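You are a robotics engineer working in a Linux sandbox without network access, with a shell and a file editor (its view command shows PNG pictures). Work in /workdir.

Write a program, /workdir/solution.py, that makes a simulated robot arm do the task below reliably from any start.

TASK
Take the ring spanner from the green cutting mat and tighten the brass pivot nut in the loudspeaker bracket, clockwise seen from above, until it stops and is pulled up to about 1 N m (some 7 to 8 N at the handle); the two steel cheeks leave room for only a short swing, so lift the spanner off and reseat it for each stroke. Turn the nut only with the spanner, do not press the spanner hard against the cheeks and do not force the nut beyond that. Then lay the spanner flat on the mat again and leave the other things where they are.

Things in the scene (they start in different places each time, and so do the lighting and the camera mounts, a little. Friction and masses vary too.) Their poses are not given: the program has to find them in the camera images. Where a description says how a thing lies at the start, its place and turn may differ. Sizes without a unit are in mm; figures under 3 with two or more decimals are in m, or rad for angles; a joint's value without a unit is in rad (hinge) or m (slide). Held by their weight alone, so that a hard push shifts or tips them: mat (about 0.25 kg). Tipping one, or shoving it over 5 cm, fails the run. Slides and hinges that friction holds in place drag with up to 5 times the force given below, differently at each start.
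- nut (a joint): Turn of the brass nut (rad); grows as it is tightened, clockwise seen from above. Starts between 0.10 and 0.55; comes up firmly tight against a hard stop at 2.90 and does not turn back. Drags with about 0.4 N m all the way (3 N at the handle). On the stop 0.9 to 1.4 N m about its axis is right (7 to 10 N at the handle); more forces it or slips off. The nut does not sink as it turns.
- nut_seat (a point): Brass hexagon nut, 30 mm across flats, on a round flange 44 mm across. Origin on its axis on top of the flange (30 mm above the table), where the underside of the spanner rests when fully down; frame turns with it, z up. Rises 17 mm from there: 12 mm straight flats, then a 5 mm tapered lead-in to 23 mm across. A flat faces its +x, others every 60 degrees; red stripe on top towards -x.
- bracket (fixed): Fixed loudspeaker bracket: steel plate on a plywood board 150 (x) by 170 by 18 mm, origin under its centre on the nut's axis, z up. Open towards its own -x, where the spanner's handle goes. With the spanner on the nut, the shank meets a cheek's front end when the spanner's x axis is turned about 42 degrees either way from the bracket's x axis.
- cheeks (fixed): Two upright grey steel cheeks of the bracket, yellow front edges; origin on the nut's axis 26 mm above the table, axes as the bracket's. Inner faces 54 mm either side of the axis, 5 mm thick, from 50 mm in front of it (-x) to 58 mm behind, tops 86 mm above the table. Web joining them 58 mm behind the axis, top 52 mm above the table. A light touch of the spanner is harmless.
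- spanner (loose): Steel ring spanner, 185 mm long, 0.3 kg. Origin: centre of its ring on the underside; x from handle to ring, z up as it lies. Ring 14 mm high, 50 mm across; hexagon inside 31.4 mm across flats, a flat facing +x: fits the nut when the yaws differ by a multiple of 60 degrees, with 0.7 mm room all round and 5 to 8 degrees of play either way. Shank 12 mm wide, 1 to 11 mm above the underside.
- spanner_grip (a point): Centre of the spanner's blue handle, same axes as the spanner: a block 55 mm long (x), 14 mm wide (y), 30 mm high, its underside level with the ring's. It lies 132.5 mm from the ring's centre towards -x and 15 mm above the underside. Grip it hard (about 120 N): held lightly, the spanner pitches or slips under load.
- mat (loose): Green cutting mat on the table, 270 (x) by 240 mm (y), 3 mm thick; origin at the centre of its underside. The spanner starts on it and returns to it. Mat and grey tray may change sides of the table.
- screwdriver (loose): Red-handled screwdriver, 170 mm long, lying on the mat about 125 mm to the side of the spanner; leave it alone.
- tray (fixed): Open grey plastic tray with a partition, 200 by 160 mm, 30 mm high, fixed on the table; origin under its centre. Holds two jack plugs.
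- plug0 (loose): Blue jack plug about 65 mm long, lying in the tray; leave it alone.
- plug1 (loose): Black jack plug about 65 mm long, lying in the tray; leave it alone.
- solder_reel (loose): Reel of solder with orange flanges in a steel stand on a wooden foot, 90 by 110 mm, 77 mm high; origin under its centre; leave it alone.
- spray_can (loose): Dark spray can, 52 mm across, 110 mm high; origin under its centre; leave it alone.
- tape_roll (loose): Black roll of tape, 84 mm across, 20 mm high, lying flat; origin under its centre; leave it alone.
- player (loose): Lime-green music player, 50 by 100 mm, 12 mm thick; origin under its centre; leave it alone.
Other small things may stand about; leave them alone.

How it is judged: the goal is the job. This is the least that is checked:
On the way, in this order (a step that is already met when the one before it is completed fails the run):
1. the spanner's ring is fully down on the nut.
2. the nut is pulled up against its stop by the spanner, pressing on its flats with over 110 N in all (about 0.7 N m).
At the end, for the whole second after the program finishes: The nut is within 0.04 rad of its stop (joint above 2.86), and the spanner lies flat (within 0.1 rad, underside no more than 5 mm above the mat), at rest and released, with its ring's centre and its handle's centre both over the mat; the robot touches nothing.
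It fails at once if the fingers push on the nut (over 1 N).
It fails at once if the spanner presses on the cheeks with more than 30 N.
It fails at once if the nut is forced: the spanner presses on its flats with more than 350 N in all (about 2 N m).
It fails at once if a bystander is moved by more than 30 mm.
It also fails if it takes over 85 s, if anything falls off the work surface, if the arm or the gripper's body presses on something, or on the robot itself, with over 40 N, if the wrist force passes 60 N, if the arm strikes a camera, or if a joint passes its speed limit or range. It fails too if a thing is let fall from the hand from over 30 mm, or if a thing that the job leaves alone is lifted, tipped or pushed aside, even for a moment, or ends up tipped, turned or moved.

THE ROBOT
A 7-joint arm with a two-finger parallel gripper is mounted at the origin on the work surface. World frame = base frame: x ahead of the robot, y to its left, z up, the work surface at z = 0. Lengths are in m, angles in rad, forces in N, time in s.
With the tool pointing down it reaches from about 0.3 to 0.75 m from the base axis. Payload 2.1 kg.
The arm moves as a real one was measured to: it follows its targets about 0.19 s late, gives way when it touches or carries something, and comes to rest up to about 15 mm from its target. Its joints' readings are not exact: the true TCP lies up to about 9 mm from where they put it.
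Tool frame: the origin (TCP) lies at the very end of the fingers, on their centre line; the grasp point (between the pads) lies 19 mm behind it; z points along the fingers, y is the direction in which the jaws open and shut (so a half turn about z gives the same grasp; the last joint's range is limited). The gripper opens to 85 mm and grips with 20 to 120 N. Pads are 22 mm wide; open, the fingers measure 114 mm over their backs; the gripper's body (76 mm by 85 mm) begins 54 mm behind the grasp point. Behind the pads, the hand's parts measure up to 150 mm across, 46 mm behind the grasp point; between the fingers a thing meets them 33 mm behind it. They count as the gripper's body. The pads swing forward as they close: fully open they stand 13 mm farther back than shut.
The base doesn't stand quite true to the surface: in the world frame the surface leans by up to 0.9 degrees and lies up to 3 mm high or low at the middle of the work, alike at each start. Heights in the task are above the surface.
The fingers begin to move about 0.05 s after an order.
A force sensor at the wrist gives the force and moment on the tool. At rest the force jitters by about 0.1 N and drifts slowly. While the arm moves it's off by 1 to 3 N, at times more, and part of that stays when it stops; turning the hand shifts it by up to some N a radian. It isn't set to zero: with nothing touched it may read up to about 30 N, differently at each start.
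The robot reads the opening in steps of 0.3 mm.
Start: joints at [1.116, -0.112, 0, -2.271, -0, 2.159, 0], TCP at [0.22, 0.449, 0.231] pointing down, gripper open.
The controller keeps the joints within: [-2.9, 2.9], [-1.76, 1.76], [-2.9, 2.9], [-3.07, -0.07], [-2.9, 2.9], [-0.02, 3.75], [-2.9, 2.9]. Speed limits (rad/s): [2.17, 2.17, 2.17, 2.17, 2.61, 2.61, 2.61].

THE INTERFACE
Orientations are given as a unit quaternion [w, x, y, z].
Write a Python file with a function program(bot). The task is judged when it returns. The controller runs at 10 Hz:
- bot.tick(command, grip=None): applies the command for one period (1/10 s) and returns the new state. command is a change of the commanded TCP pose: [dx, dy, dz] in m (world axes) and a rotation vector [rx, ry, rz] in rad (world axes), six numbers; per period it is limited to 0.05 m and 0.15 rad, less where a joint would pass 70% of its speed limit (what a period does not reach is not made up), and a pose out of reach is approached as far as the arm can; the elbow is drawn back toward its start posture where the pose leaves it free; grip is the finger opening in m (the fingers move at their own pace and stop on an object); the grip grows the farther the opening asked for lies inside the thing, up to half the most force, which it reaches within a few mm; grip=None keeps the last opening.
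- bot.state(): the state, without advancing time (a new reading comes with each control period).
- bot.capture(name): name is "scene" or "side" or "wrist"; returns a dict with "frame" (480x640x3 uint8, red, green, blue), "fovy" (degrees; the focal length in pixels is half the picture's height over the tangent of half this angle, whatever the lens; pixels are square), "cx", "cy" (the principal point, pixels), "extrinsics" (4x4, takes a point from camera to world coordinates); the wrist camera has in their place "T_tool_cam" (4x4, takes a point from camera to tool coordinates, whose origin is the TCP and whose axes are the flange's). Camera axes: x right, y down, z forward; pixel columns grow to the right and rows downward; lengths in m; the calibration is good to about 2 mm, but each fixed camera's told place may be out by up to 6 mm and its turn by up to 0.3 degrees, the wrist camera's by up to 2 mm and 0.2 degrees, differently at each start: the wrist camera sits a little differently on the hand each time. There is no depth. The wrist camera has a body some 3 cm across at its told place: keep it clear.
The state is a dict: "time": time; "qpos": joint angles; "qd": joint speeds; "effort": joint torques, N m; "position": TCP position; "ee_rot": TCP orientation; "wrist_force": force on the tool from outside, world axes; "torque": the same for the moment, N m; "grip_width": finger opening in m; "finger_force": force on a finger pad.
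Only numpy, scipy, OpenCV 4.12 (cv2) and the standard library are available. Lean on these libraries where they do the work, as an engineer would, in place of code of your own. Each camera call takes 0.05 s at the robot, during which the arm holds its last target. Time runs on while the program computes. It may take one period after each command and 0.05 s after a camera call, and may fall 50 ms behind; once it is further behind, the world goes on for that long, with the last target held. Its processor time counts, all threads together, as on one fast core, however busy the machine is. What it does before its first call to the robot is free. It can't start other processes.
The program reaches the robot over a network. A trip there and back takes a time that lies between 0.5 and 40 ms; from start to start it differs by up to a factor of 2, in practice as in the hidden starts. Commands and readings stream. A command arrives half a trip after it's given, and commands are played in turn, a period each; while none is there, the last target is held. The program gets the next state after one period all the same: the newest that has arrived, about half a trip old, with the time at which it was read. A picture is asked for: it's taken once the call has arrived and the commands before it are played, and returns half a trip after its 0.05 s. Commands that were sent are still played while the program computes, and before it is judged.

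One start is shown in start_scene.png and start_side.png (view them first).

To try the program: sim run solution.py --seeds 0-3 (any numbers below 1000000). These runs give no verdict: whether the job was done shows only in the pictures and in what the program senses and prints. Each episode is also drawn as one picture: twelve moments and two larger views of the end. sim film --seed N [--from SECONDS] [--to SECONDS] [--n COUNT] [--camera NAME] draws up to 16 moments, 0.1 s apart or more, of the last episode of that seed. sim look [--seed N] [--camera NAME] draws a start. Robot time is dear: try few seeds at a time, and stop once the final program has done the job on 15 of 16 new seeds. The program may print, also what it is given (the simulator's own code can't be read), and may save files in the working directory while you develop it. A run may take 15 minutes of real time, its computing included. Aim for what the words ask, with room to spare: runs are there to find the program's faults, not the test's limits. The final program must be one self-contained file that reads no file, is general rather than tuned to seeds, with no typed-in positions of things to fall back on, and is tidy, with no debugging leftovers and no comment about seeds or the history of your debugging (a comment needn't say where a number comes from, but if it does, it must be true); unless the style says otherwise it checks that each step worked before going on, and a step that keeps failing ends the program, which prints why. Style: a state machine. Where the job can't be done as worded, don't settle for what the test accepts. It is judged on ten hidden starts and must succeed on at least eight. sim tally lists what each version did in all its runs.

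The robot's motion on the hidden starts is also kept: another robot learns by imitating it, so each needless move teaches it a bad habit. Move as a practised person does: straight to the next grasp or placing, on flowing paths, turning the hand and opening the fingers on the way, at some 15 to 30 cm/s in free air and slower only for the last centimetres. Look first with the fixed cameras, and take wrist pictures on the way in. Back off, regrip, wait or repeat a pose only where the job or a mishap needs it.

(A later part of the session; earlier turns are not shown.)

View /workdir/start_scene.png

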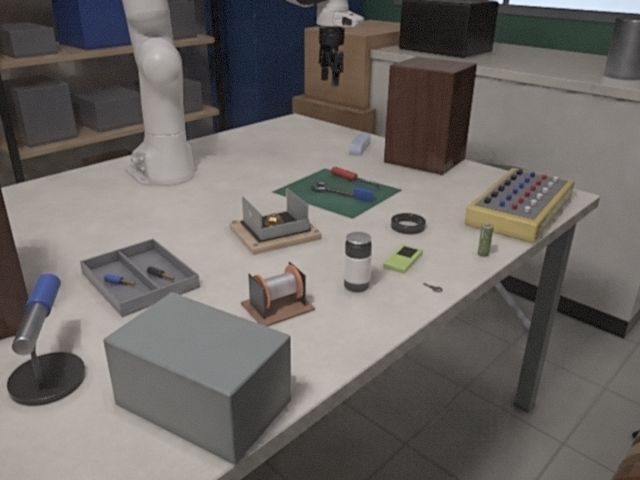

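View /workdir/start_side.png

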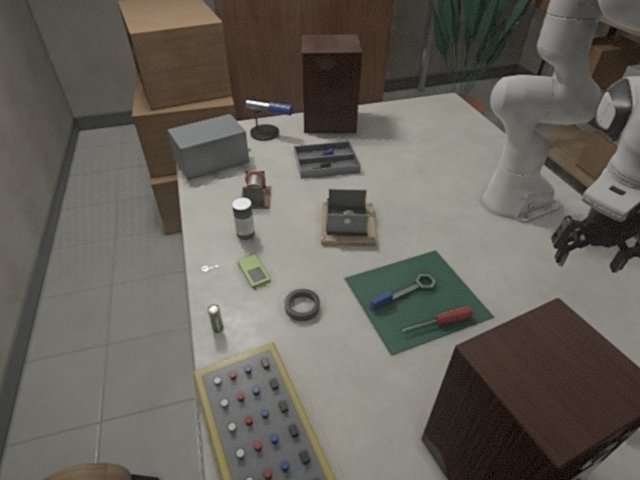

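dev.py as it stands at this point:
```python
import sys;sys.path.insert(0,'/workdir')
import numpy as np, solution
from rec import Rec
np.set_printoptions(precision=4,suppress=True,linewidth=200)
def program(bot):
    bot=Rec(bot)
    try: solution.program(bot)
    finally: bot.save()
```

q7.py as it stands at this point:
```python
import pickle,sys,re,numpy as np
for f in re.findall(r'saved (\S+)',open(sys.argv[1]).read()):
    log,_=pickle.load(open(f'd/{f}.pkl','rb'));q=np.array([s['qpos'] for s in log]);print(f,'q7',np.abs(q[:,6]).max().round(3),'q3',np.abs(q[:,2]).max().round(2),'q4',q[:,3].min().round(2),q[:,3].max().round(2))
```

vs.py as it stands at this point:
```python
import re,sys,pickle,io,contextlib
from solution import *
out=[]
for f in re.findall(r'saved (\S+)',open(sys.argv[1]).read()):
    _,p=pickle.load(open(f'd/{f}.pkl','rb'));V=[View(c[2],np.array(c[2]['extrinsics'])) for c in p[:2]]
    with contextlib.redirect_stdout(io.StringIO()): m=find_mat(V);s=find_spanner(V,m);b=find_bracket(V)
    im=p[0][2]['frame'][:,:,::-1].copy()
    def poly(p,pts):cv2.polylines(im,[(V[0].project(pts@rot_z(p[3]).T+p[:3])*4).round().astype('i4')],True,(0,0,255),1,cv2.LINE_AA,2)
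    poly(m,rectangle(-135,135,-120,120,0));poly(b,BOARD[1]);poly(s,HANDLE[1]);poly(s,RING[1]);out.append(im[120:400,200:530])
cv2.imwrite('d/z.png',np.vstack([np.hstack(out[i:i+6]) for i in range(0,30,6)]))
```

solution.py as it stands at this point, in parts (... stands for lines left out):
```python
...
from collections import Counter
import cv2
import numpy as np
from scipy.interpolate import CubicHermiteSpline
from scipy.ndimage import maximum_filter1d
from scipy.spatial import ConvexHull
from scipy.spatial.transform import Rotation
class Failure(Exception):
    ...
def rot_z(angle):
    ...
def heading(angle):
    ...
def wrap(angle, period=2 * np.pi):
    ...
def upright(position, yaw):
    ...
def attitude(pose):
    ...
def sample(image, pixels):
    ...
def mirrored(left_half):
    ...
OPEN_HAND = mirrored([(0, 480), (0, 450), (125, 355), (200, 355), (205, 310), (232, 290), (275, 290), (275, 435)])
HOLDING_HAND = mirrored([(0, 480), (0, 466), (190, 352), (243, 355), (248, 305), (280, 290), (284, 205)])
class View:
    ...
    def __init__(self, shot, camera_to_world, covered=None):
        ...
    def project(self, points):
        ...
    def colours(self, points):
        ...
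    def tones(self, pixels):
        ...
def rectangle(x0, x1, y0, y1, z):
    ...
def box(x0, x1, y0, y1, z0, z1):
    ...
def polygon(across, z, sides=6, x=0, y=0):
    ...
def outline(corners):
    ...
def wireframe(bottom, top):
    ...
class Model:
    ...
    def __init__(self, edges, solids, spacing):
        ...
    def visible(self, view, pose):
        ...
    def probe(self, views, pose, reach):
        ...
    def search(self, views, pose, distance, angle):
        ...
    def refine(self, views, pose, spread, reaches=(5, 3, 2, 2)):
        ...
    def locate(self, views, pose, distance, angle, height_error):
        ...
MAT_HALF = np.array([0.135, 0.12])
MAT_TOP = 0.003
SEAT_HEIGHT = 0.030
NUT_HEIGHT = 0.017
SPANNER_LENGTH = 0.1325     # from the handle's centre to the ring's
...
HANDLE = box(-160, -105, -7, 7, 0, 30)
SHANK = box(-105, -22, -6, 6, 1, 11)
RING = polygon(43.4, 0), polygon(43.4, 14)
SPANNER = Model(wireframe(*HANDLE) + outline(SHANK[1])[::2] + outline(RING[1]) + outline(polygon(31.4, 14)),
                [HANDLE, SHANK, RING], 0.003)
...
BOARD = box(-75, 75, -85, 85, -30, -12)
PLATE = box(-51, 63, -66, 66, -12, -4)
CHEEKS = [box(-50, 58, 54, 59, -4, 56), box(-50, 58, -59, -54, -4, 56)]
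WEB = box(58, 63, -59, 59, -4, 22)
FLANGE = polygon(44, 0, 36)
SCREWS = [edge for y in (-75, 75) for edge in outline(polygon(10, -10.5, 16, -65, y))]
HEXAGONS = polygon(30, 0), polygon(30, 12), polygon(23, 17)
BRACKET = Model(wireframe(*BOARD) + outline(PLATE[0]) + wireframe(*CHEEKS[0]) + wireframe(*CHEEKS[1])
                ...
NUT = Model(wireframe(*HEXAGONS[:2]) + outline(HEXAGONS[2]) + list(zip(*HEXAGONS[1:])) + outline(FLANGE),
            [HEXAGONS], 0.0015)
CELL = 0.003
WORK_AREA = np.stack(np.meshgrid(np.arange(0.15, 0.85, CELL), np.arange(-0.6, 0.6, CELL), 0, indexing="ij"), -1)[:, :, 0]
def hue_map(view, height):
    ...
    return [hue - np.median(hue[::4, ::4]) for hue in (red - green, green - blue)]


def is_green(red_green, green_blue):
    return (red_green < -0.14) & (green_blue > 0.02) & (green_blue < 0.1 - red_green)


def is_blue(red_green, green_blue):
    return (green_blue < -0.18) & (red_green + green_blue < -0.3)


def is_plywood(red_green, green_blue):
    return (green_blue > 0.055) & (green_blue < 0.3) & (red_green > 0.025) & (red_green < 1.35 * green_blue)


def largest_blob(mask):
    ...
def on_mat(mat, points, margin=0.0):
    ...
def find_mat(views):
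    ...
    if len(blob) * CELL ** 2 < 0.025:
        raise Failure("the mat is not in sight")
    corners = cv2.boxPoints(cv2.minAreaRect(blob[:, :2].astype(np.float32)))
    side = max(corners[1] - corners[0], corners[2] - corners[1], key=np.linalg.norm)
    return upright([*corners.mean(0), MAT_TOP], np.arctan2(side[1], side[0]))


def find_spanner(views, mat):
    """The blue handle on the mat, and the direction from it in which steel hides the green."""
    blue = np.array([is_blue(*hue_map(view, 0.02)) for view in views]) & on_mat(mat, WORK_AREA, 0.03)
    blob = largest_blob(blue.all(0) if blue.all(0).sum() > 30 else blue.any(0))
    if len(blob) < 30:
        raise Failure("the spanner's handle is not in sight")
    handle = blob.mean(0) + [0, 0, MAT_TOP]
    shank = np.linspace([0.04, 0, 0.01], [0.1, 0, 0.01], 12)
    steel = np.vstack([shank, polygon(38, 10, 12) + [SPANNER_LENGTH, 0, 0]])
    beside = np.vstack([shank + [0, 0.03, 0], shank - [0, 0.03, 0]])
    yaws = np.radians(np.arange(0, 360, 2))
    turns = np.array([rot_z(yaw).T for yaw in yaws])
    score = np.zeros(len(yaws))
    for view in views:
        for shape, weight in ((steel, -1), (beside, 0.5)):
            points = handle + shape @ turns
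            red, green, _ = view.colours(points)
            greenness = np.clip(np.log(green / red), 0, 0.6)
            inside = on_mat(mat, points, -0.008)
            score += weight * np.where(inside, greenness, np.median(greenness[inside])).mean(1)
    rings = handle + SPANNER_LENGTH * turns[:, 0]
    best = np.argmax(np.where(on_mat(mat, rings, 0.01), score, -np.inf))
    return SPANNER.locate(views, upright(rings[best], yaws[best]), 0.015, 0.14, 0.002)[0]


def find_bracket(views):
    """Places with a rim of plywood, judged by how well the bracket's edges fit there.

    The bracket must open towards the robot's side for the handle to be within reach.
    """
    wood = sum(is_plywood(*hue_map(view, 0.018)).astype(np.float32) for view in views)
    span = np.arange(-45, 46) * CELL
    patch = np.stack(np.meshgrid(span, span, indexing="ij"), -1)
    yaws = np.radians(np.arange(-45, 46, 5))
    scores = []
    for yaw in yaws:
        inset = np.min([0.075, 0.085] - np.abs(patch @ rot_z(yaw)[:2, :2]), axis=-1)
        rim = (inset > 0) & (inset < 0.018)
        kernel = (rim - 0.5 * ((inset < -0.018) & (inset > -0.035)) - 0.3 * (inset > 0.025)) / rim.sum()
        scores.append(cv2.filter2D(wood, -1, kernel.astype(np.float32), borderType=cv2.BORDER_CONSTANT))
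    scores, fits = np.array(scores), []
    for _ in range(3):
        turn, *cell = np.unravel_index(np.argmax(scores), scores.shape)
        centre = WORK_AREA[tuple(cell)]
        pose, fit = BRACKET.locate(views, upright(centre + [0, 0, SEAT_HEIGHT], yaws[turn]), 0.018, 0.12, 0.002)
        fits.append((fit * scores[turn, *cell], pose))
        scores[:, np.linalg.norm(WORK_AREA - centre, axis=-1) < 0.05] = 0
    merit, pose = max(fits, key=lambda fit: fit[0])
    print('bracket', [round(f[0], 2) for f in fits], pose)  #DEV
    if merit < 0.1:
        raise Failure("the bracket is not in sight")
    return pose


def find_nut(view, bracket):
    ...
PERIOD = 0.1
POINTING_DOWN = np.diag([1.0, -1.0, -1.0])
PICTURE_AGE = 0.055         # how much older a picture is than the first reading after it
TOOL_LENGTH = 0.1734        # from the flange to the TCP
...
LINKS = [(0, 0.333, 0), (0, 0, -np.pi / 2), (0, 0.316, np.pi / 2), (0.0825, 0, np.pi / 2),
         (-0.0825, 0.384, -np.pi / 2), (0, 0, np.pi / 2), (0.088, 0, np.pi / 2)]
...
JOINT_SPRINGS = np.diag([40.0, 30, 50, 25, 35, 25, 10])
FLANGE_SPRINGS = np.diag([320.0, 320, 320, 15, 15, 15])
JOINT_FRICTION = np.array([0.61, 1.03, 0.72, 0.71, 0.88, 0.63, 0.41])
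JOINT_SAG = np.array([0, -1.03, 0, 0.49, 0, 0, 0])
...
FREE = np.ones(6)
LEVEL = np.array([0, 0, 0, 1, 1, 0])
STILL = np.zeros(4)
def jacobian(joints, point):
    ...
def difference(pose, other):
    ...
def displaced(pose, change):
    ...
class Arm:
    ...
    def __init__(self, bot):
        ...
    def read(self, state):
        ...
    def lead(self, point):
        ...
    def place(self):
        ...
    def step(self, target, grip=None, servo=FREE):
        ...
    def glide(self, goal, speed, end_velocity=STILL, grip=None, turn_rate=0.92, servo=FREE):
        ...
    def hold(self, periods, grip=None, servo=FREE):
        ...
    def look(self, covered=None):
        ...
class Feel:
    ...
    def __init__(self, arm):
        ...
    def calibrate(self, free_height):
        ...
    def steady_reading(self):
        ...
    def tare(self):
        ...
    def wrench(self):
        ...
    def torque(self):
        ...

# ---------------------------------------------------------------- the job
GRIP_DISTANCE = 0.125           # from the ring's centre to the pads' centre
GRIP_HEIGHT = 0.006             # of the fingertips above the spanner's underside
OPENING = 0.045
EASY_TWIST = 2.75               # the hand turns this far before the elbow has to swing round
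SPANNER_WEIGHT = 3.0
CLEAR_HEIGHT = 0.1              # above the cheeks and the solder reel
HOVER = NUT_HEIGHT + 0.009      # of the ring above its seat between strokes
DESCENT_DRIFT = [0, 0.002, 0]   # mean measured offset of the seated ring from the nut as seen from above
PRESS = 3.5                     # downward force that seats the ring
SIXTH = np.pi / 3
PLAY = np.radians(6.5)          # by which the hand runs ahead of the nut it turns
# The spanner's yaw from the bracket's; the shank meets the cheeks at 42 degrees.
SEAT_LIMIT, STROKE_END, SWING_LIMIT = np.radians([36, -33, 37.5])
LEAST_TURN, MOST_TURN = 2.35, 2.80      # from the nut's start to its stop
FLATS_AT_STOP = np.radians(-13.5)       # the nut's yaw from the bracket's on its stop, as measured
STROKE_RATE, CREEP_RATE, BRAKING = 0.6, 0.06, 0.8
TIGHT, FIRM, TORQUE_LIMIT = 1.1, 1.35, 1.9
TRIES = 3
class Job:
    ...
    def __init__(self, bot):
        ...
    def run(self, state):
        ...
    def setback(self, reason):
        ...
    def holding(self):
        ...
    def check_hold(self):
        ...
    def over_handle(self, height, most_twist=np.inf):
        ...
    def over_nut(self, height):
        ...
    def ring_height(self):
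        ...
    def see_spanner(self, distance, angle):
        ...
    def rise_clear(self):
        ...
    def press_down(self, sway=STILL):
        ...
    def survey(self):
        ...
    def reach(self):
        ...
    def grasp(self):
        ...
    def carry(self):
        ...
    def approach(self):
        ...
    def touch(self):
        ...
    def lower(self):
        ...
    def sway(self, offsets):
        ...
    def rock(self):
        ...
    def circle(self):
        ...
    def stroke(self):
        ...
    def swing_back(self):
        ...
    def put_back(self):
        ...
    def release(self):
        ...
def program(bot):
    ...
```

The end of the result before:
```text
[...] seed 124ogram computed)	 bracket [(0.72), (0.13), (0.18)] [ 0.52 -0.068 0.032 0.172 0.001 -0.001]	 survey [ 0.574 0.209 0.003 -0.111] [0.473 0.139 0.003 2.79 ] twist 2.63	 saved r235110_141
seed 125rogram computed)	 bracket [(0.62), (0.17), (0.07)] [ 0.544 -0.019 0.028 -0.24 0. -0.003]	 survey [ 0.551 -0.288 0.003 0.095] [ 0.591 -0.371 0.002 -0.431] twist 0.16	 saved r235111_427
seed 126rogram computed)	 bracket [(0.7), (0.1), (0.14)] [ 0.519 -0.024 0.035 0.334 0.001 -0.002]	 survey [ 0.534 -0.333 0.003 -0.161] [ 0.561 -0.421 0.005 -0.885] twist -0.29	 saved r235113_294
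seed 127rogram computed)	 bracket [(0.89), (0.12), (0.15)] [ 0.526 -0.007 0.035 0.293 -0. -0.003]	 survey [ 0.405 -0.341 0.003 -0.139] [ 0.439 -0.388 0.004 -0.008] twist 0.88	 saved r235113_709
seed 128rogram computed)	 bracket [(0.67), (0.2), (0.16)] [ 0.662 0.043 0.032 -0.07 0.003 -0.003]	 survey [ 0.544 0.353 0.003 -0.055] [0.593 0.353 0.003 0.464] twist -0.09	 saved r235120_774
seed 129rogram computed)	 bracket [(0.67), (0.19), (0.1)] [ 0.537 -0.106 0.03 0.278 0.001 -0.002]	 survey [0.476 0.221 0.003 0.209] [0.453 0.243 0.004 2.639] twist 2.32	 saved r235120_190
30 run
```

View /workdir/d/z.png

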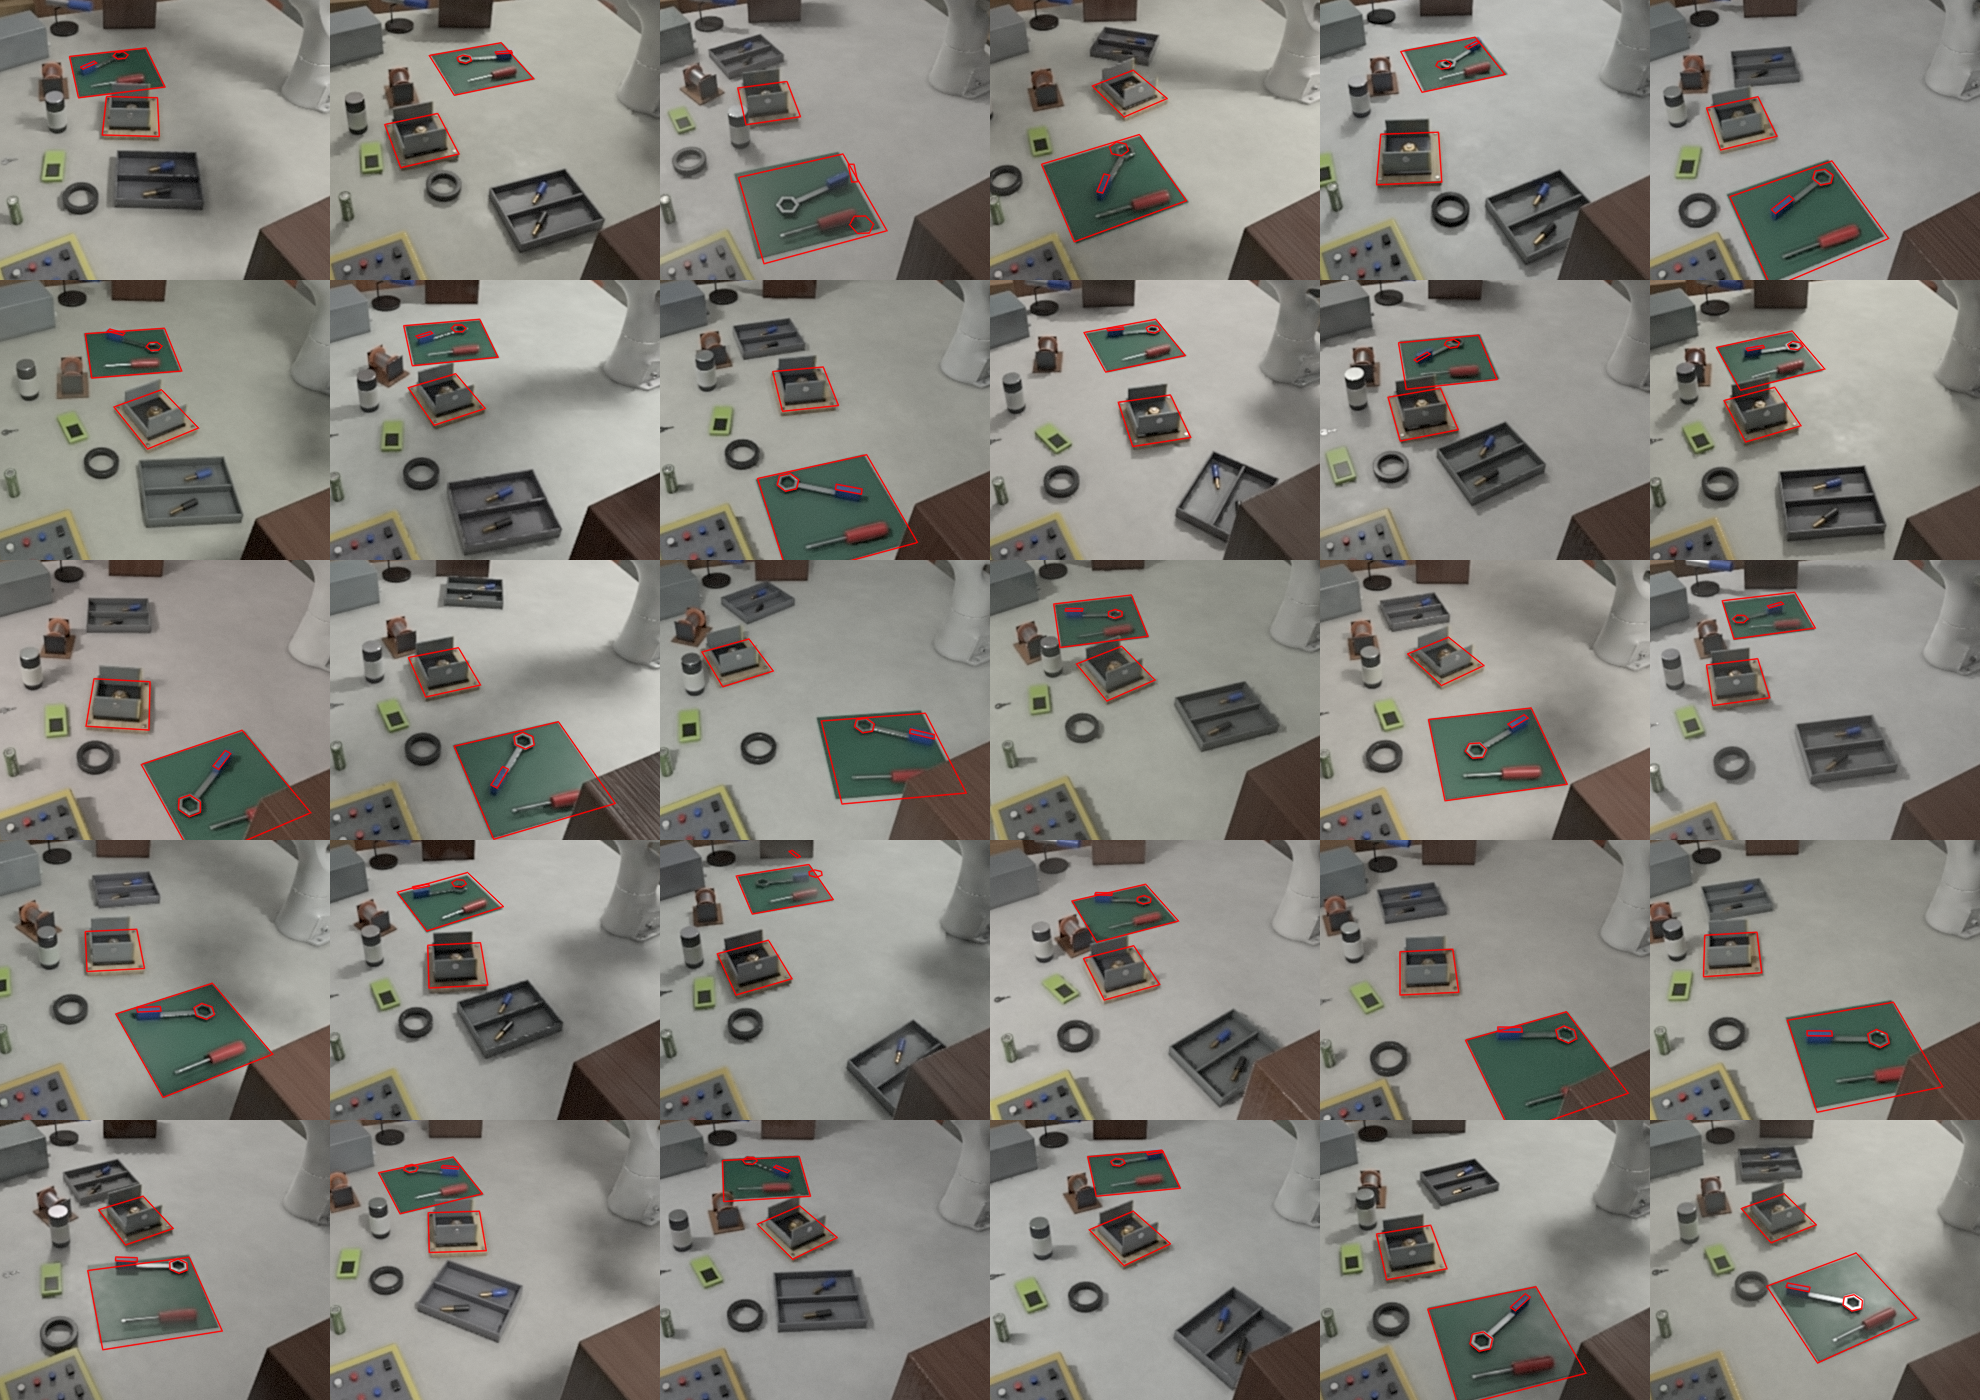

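```bash
cd /workdir; python3 - <<'E'
s=open('solution.py').read()
def rep(a,b):
    global s
    assert a in s,a
    s=s.replace(a,b)
rep('''def is_blue(red_green, green_blue):
    return (green_blue < -0.18) & (red_green + green_blue < -0.3)
''','''def blueness(red_green, green_blue):
    return np.clip(np.minimum(-green_blue, -red_green - green_blue), 0, 0.4)
''')
i=s.index("def find_spanner");j=s.index("def find_bracket")
s=s[:i]+'''def shank_directions(views, mat, handle):
    """The two yaws at which steel best hides the mat's green, starting from the handle."""
    shank = np.linspace([0.04, 0, 0.01], [0.1, 0, 0.01], 12)
    steel = np.vstack([shank, polygon(38, 10, 12) + [SPANNER_LENGTH, 0, 0]])
    beside = np.vstack([shank + [0, 0.03, 0], shank - [0, 0.03, 0]])
    yaws = np.radians(np.arange(0, 360, 2))
    turns = np.array([rot_z(yaw).T for yaw in yaws])
    score = np.where(on_mat(mat, handle + SPANNER_LENGTH * turns[:, 0], 0.01), 0.0, -10.0)
    for view in views:
        for shape, weight in ((steel, -1), (beside, 0.5)):
            points = handle + shape @ turns
            red, green, _ = view.colours(points)
            greenness = np.clip(np.log(green / red), 0, 0.6)
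            inside = on_mat(mat, points, -0.008)
            score += weight * np.where(inside, greenness, np.median(greenness[inside])).mean(1)
    best = yaws[np.argmax(score)]
    return best, yaws[np.argmax(score - 10 * (np.abs(wrap(yaws - best)) < 0.3))]


def find_spanner(views, mat):
    """Blue patches on the mat as its handle, judged by how well the spanner's edges fit there."""
    blues = [cv2.GaussianBlur(blueness(*hue_map(view, 0.02)), (0, 0), 2) * on_mat(mat, WORK_AREA, 0.02)
             for view in views]
    fits = []
    for blue in (np.sqrt(np.prod(blues, axis=0)), *blues):
        if blue.max() < 0.03:
            continue
        handle = largest_blob(blue > 0.55 * blue.max()).mean(0) + [0, 0, MAT_TOP]
        for yaw in shank_directions(views, mat, handle):
            fits.append(SPANNER.locate(views, upright(handle + SPANNER_LENGTH * heading(yaw), yaw), 0.018, 0.14, 0.002))
        if max(fit for _, fit in fits) > 0.55:
            break
    pose, fit = max(fits, key=lambda fit: fit[1], default=(None, 0))
    print('spannerfits', [round(float(f[1]), 2) for f in fits])  #DEV
    if fit < 0.3:
        raise Failure("the spanner is not in sight")
    return pose


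'''+s[j:]
rep("CLEAR_HEIGHT = 0.1              # above the cheeks and the solder reel","CLEAR_HEIGHT = 0.115            # above the cheeks and the things that stand near")
open('solution.py','w').write(s)
E
sed -i 's/with contextlib.redirect_stdout(io.StringIO()): m=find_mat(V);s=find_spanner(V,m);b=find_bracket(V)/m=find_mat(V);s=find_spanner(V,m)\n    with contextlib.redirect_stdout(io.StringIO()): b=find_bracket(V)/' vs.py; python3 vs.py o2.txt
python3 - <<'E'
import pickle,numpy as np
c=pickle.load(open('/workdir/d/cap0.pkl','rb'))['scene'];f=240/np.tan(np.radians(c['fovy'])/2);T=np.array(c['extrinsics'])
for u in [(377,157),(435,167),(457,155)]:
    d=T[:3,:3]@[(u[0]-c['cx'])/f,(u[1]-c['cy'])/f,1];print(T[:3,3]-d*T[2,3]/d[2])
E
```

View /workdir/d/z.png

```text
spannerfits [0.63, 0.37]
spannerfits [0.67, 0.43]
spannerfits [0.28, 0.4, 0.38, 0.67]
spannerfits [0.56, 0.4]
spannerfits [0.55, 0.29]
spannerfits [0.67, 0.31]
spannerfits [0.56, 0.28]
spannerfits [0.56, 0.4]
spannerfits [0.8, 0.38]
spannerfits [0.69, 0.33]
spannerfits [0.47, 0.36, 0.47, 0.4, 0.48, 0.39]
spannerfits [0.57, 0.39]
spannerfits [0.64, 0.36]
spannerfits [0.66, 0.27]
spannerfits [0.64, 0.31]
spannerfits [0.79, 0.38]
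spannerfits [0.69, 0.41]
spannerfits [0.57, 0.29]
spannerfits [0.65, 0.32]
spannerfits [0.48, 0.31, 0.43, 0.3, 0.49, 0.32]
spannerfits [0.67, 0.37]
spannerfits [0.6, 0.31]
spannerfits [0.7, 0.23]
spannerfits [0.71, 0.4]
spannerfits [0.64, 0.16]
spannerfits [0.64, 0.3]
spannerfits [0.7, 0.31]
spannerfits [0.67, 0.26]
spannerfits [0.64, 0.22]
spannerfits [0.75, 0.69]
[0.3515833  0.56310886 0.        ]
[0.54033088 0.60221112 0.        ]
[0.53368052 0.74294525 0.        ]
```

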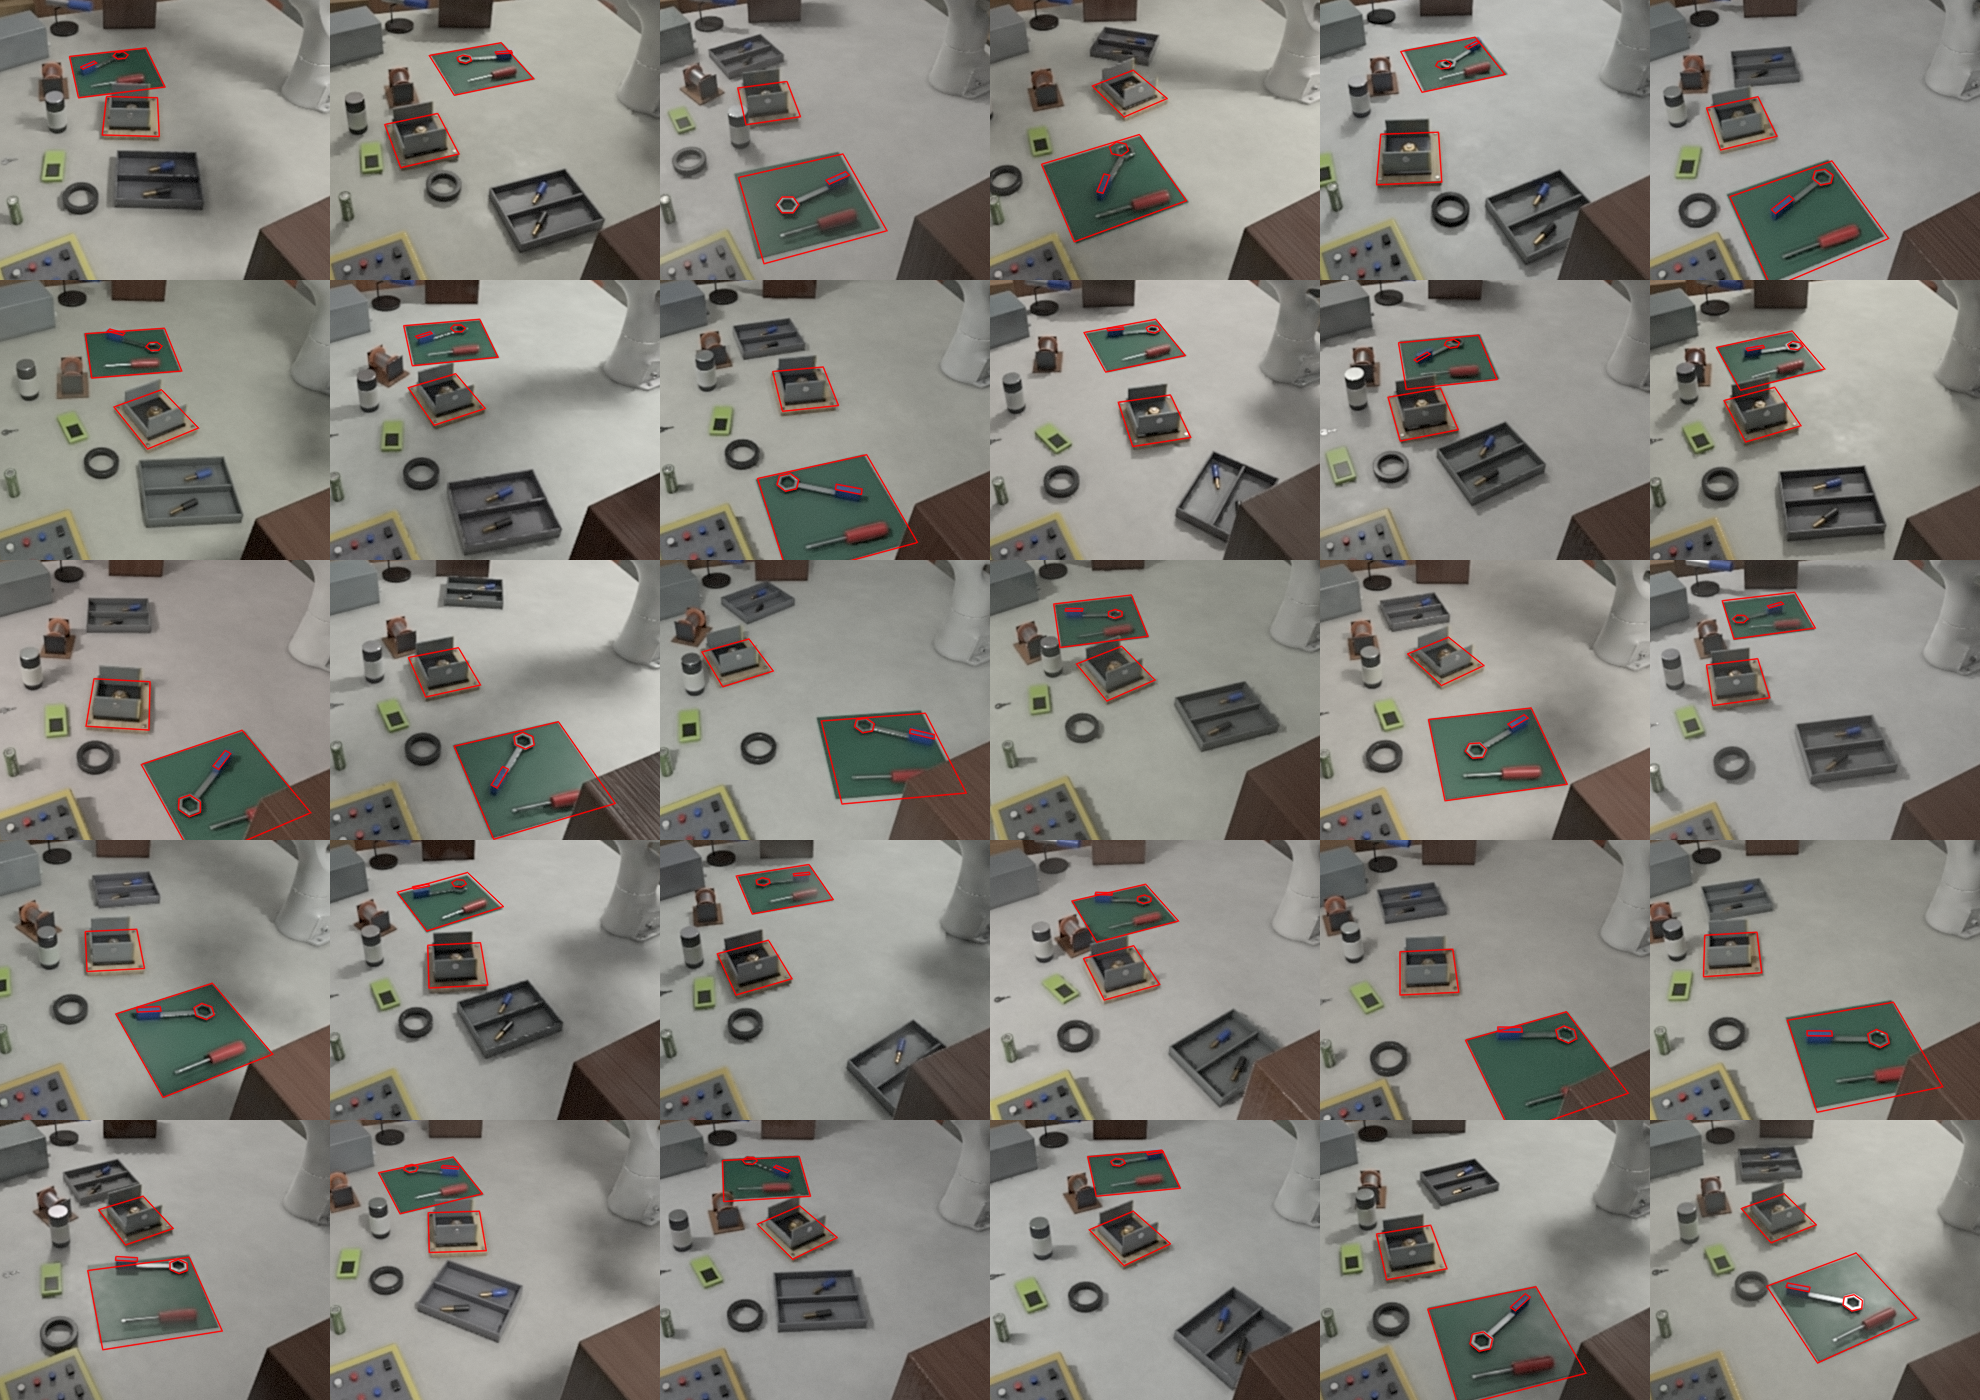

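```bash
cd /workdir; sim run dev.py --seeds 102,103,105,106,124 > o3.txt; grep -v -e drawn -e 'np.float' -e printed o3.txt; python3 q7.py o3.txt
```

```text
seed 102: ran (36.06 s, 0.35 s of it while the program computed)
  peaks (forces smoothed over 0.04 s; joint_speed as a share of its limit): {'wrist_N': 6.34, 'joint_speed': 0.5}
    spannerfits [0.28, 0.4, 0.38, 0.67]
    survey [ 0.5896  0.2714  0.003  -0.0517] [0.6395 0.2727 0.0038 0.1652] twist -0.29
    spanner [0.6456 0.2809 0.0089 0.1869] 0.84
    spanner [0.6445 0.2812 0.0083 0.1878] 0.91
    held [124.7842  -0.0082   7.7815] [123.6191   0.9701   7.8167] 0.47
    nutfits [0.9  0.9  0.88 0.83 0.85 0.88] [  4.3   5.3  11.9 -26.  -14.9  -2.1]
    bracket [ 0.5764 -0.0919  0.0336 -0.1318] 0.64 nut [ 0.576  -0.0915  0.0336 -0.0413] 0.8
    second look [-3.3019  2.1151 -0.0222  0.1606] [-2.8349  1.6395 -0.0273] 0.43
    seated [-1.4244  0.9043 -2.2297] 12
    stroke False to_go 1.869 yaw -32.9 drag 1.08 last  max 1.12
    seated [-0.7495 -2.1474 -0.79  ] 9
    stroke False to_go 0.822 yaw -32.9 drag 1.1 last  max 1.21
    seated [ 0.0714 -0.2256  0.1902] 9
    stroke True to_go 0.007 yaw -19.6 drag 1.01 last [1.03 1.05 1.04 0.99 1.05 1.05 1.07 1.18 1.23 1.29 1.32 1.31] max 1.32
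    down 0.2284384233115916
    spanner [ 0.6582  0.2625  0.0095 -0.0488] 0.92
    saved r235278_897
seed 103: ran (38.37 s, 0.29 s of it while the program computed)
  peaks (forces smoothed over 0.04 s; joint_speed as a share of its limit): {'wrist_N': 5.78, 'joint_speed': 0.6}
    spannerfits [0.56, 0.4]
    survey [0.6195 0.1928 0.003  0.0959] [ 0.5697  0.1057  0.0008 -2.1674] twist -2.48
    spanner [ 0.5712  0.1086  0.0045 -2.2701] 0.79
    spanner [ 0.5702  0.1098  0.0061 -2.2634] 0.84
    held [125.7996   0.3213   6.7268] [124.7107  -0.381    6.7437] 0.56
    nutfits [0.71 0.74 0.74 0.69 0.64 0.63] [ 10.   16.8  17.6  26.2 -21.  -10.3]
    bracket [ 0.4798 -0.1083  0.0316  0.2579] 0.57 nut [ 0.4803 -0.1073  0.0316  0.5662] 0.62
    second look [-5.544   0.545  -0.0219  0.2703] [-6.0416 -0.4471 -0.0466] 0.45
    seated [ 2.3228  1.7547 -2.3596] 9
    stroke False to_go 1.873 yaw -32.7 drag 1.03 last  max 1.07
    seated [-1.0851 -0.3168 -0.3102] 8
    stroke False to_go 0.822 yaw -32.9 drag 0.99 last  max 1.08
    seated [-0.1141  0.1043 -0.0129] 7
    stroke True to_go 0.016 yaw -19.1 drag 1.03 last [0.97 0.96 1.   0.95 0.97 0.98 0.98 1.07 1.23 1.3  1.24 1.28] max 1.3
    down 2.319015880547094
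    spanner [0.6893 0.1645 0.0097 0.096 ] 0.9
    saved r235281_346
seed 105: ran (39.21 s, 0.3 s of it while the program computed)
  peaks (forces smoothed over 0.04 s; joint_speed as a share of its limit): {'wrist_N': 6.65, 'joint_speed': 0.55}
    spannerfits [0.67, 0.31]
    survey [0.584  0.3104 0.003  0.0935] [ 0.5085  0.2296  0.0045 -2.7126] twist -3.14
    spanner [ 0.523   0.2249  0.0052 -2.6925] 0.92
    spanner [ 0.5202  0.2248  0.0056 -2.6833] 0.95
    held [124.9883  -0.008    7.0249] [125.6077  -1.4769   6.9813] 0.8
    nutfits [0.65 0.7  0.73 0.72 0.66 0.66] [ -2.   17.6  24.3  25.  -22.7  -8.1]
    bracket [ 0.6574 -0.0194  0.0362  0.0129] 0.57 nut [ 0.6576 -0.0189  0.0362  0.4413] 0.67
    second look [-4.6936  0.7068  0.0011  0.2312] [-4.9096  0.2174 -0.0197] 0.67
    seated [ 1.5848  2.7351 -2.773 ] 10
    stroke False to_go 1.877 yaw -32.5 drag 1.11 last  max 1.15
    seated [-0.9817 -0.4478 -0.1348] 8
    stroke False to_go 0.823 yaw -32.9 drag 1.08 last  max 1.17
    seated [-0.2253  0.4638 -0.0522] 9
    stroke True to_go 0.024 yaw -18.6 drag 1.05 last [1.07 1.07 1.14 1.1  1.1  1.08 1.07 1.25 1.23 1.41 1.41 1.39] max 1.41
    down 3.8438480287544543
    spanner [0.6549 0.2578 0.0108 0.0903] 0.93
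    saved r235288_717
seed 106: ran (38.47 s, 0.38 s of it while the program computed)
  peaks (forces smoothed over 0.04 s; joint_speed as a share of its limit): {'wrist_N': 5.59, 'joint_speed': 0.53}
    spannerfits [0.56, 0.28]
    survey [ 0.4991 -0.2478  0.003  -0.1124] [ 0.4267 -0.2372  0.003   2.4487] twist 2.99
    spanner [ 0.4291 -0.2443  0.0022  2.473 ] 0.86
    spanner [ 0.4297 -0.243   0.0025  2.4682] 0.86
    held [124.9151  -0.0049   7.2239] [125.8459  -0.0261   7.1748] 0.64
    nutfits [0.77 0.77 0.77 0.77 0.72 0.69] [ 11.4  14.1  14.6  17.4 -29.6  -8.6]
    bracket [0.5257 0.0696 0.0325 0.2756] 0.66 nut [0.5264 0.0692 0.0325 0.5253] 0.74
    second look [ 2.0423  3.9143  0.024  -0.2556] [1.3745 4.2972 0.0134] 0.48
    seated [1.0492 0.8718 0.2303] 8
    stroke False to_go 1.862 yaw -33.3 drag 0.7 last  max 0.79
    seated [-0.7747  0.497  -0.1617] 7
    stroke False to_go 0.811 yaw -33.5 drag 0.73 last  max 0.79
    seated [-0.0877  0.1237 -0.0018] 7
    stroke True to_go 0.018 yaw -19.0 drag 0.66 last [0.69 0.7  0.62 0.67 0.78 0.89 0.95 1.02 1.14 1.21 1.23 1.26] max 1.26
    down 3.780117780397505
    spanner [ 0.5592 -0.2953  0.007  -0.1188] 0.92
    saved r235281_676
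seed 124: ran (37.53 s, 0.31 s of it while the program computed)
  peaks (forces smoothed over 0.04 s; joint_speed as a share of its limit): {'wrist_N': 5.37, 'joint_speed': 0.58}
    spannerfits [0.64, 0.16]
    survey [ 0.5739  0.2094  0.003  -0.1107] [0.4734 0.1404 0.0024 2.7699] twist 2.61
    spanner [0.4818 0.1277 0.0019 2.8377] 0.95
    spanner [0.4812 0.1285 0.0028 2.8389] 0.84
    held [125.5771  -0.2133   7.6212] [126.8992   0.0906   7.543 ] 0.71
    nutfits [0.66 0.71 0.71 0.69 0.65 0.64] [  5.3  16.7  18.3  24.6 -25.1  -9.9]
    bracket [ 0.5322 -0.084   0.0346  0.1903] 0.65 nut [ 0.5323 -0.0838  0.0346  0.5069] 0.72
    second look [-6.5074  0.3605 -0.0201  0.1786] [-6.5676  0.1484 -0.0318] 0.48
    seated [ 4.4018  2.2157 -4.2877] 11
    stroke False to_go 1.874 yaw -32.6 drag 0.62 last  max 0.79
    seated [-1.0177  0.5029 -0.1898] 8
    stroke False to_go 0.82 yaw -33.0 drag 0.49 last  max 0.75
    seated [-0.1243  0.2309  0.0255] 8
    stroke True to_go 0.012 yaw -19.3 drag 0.61 last [0.47 0.44 0.58 0.73 0.82 0.9  0.98 1.04 1.06 1.19 1.28 1.27] max 1.28
    down 4.904824258448619
    spanner [ 0.6309  0.1299  0.0087 -0.1166] 0.82
    saved r235367_695
5 run
r235278_897 q7 0.776 q3 0.25 q4 -2.55 -2.03
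r235281_346 q7 2.543 q3 0.45 q4 -2.85 -1.66
r235288_717 q7 2.874 q3 0.62 q4 -2.3 -1.47
r235281_676 q7 2.879 q3 0.82 q4 -2.7 -1.89
r235367_695 q7 2.773 q3 0.4 q4 -2.7 -1.96
```

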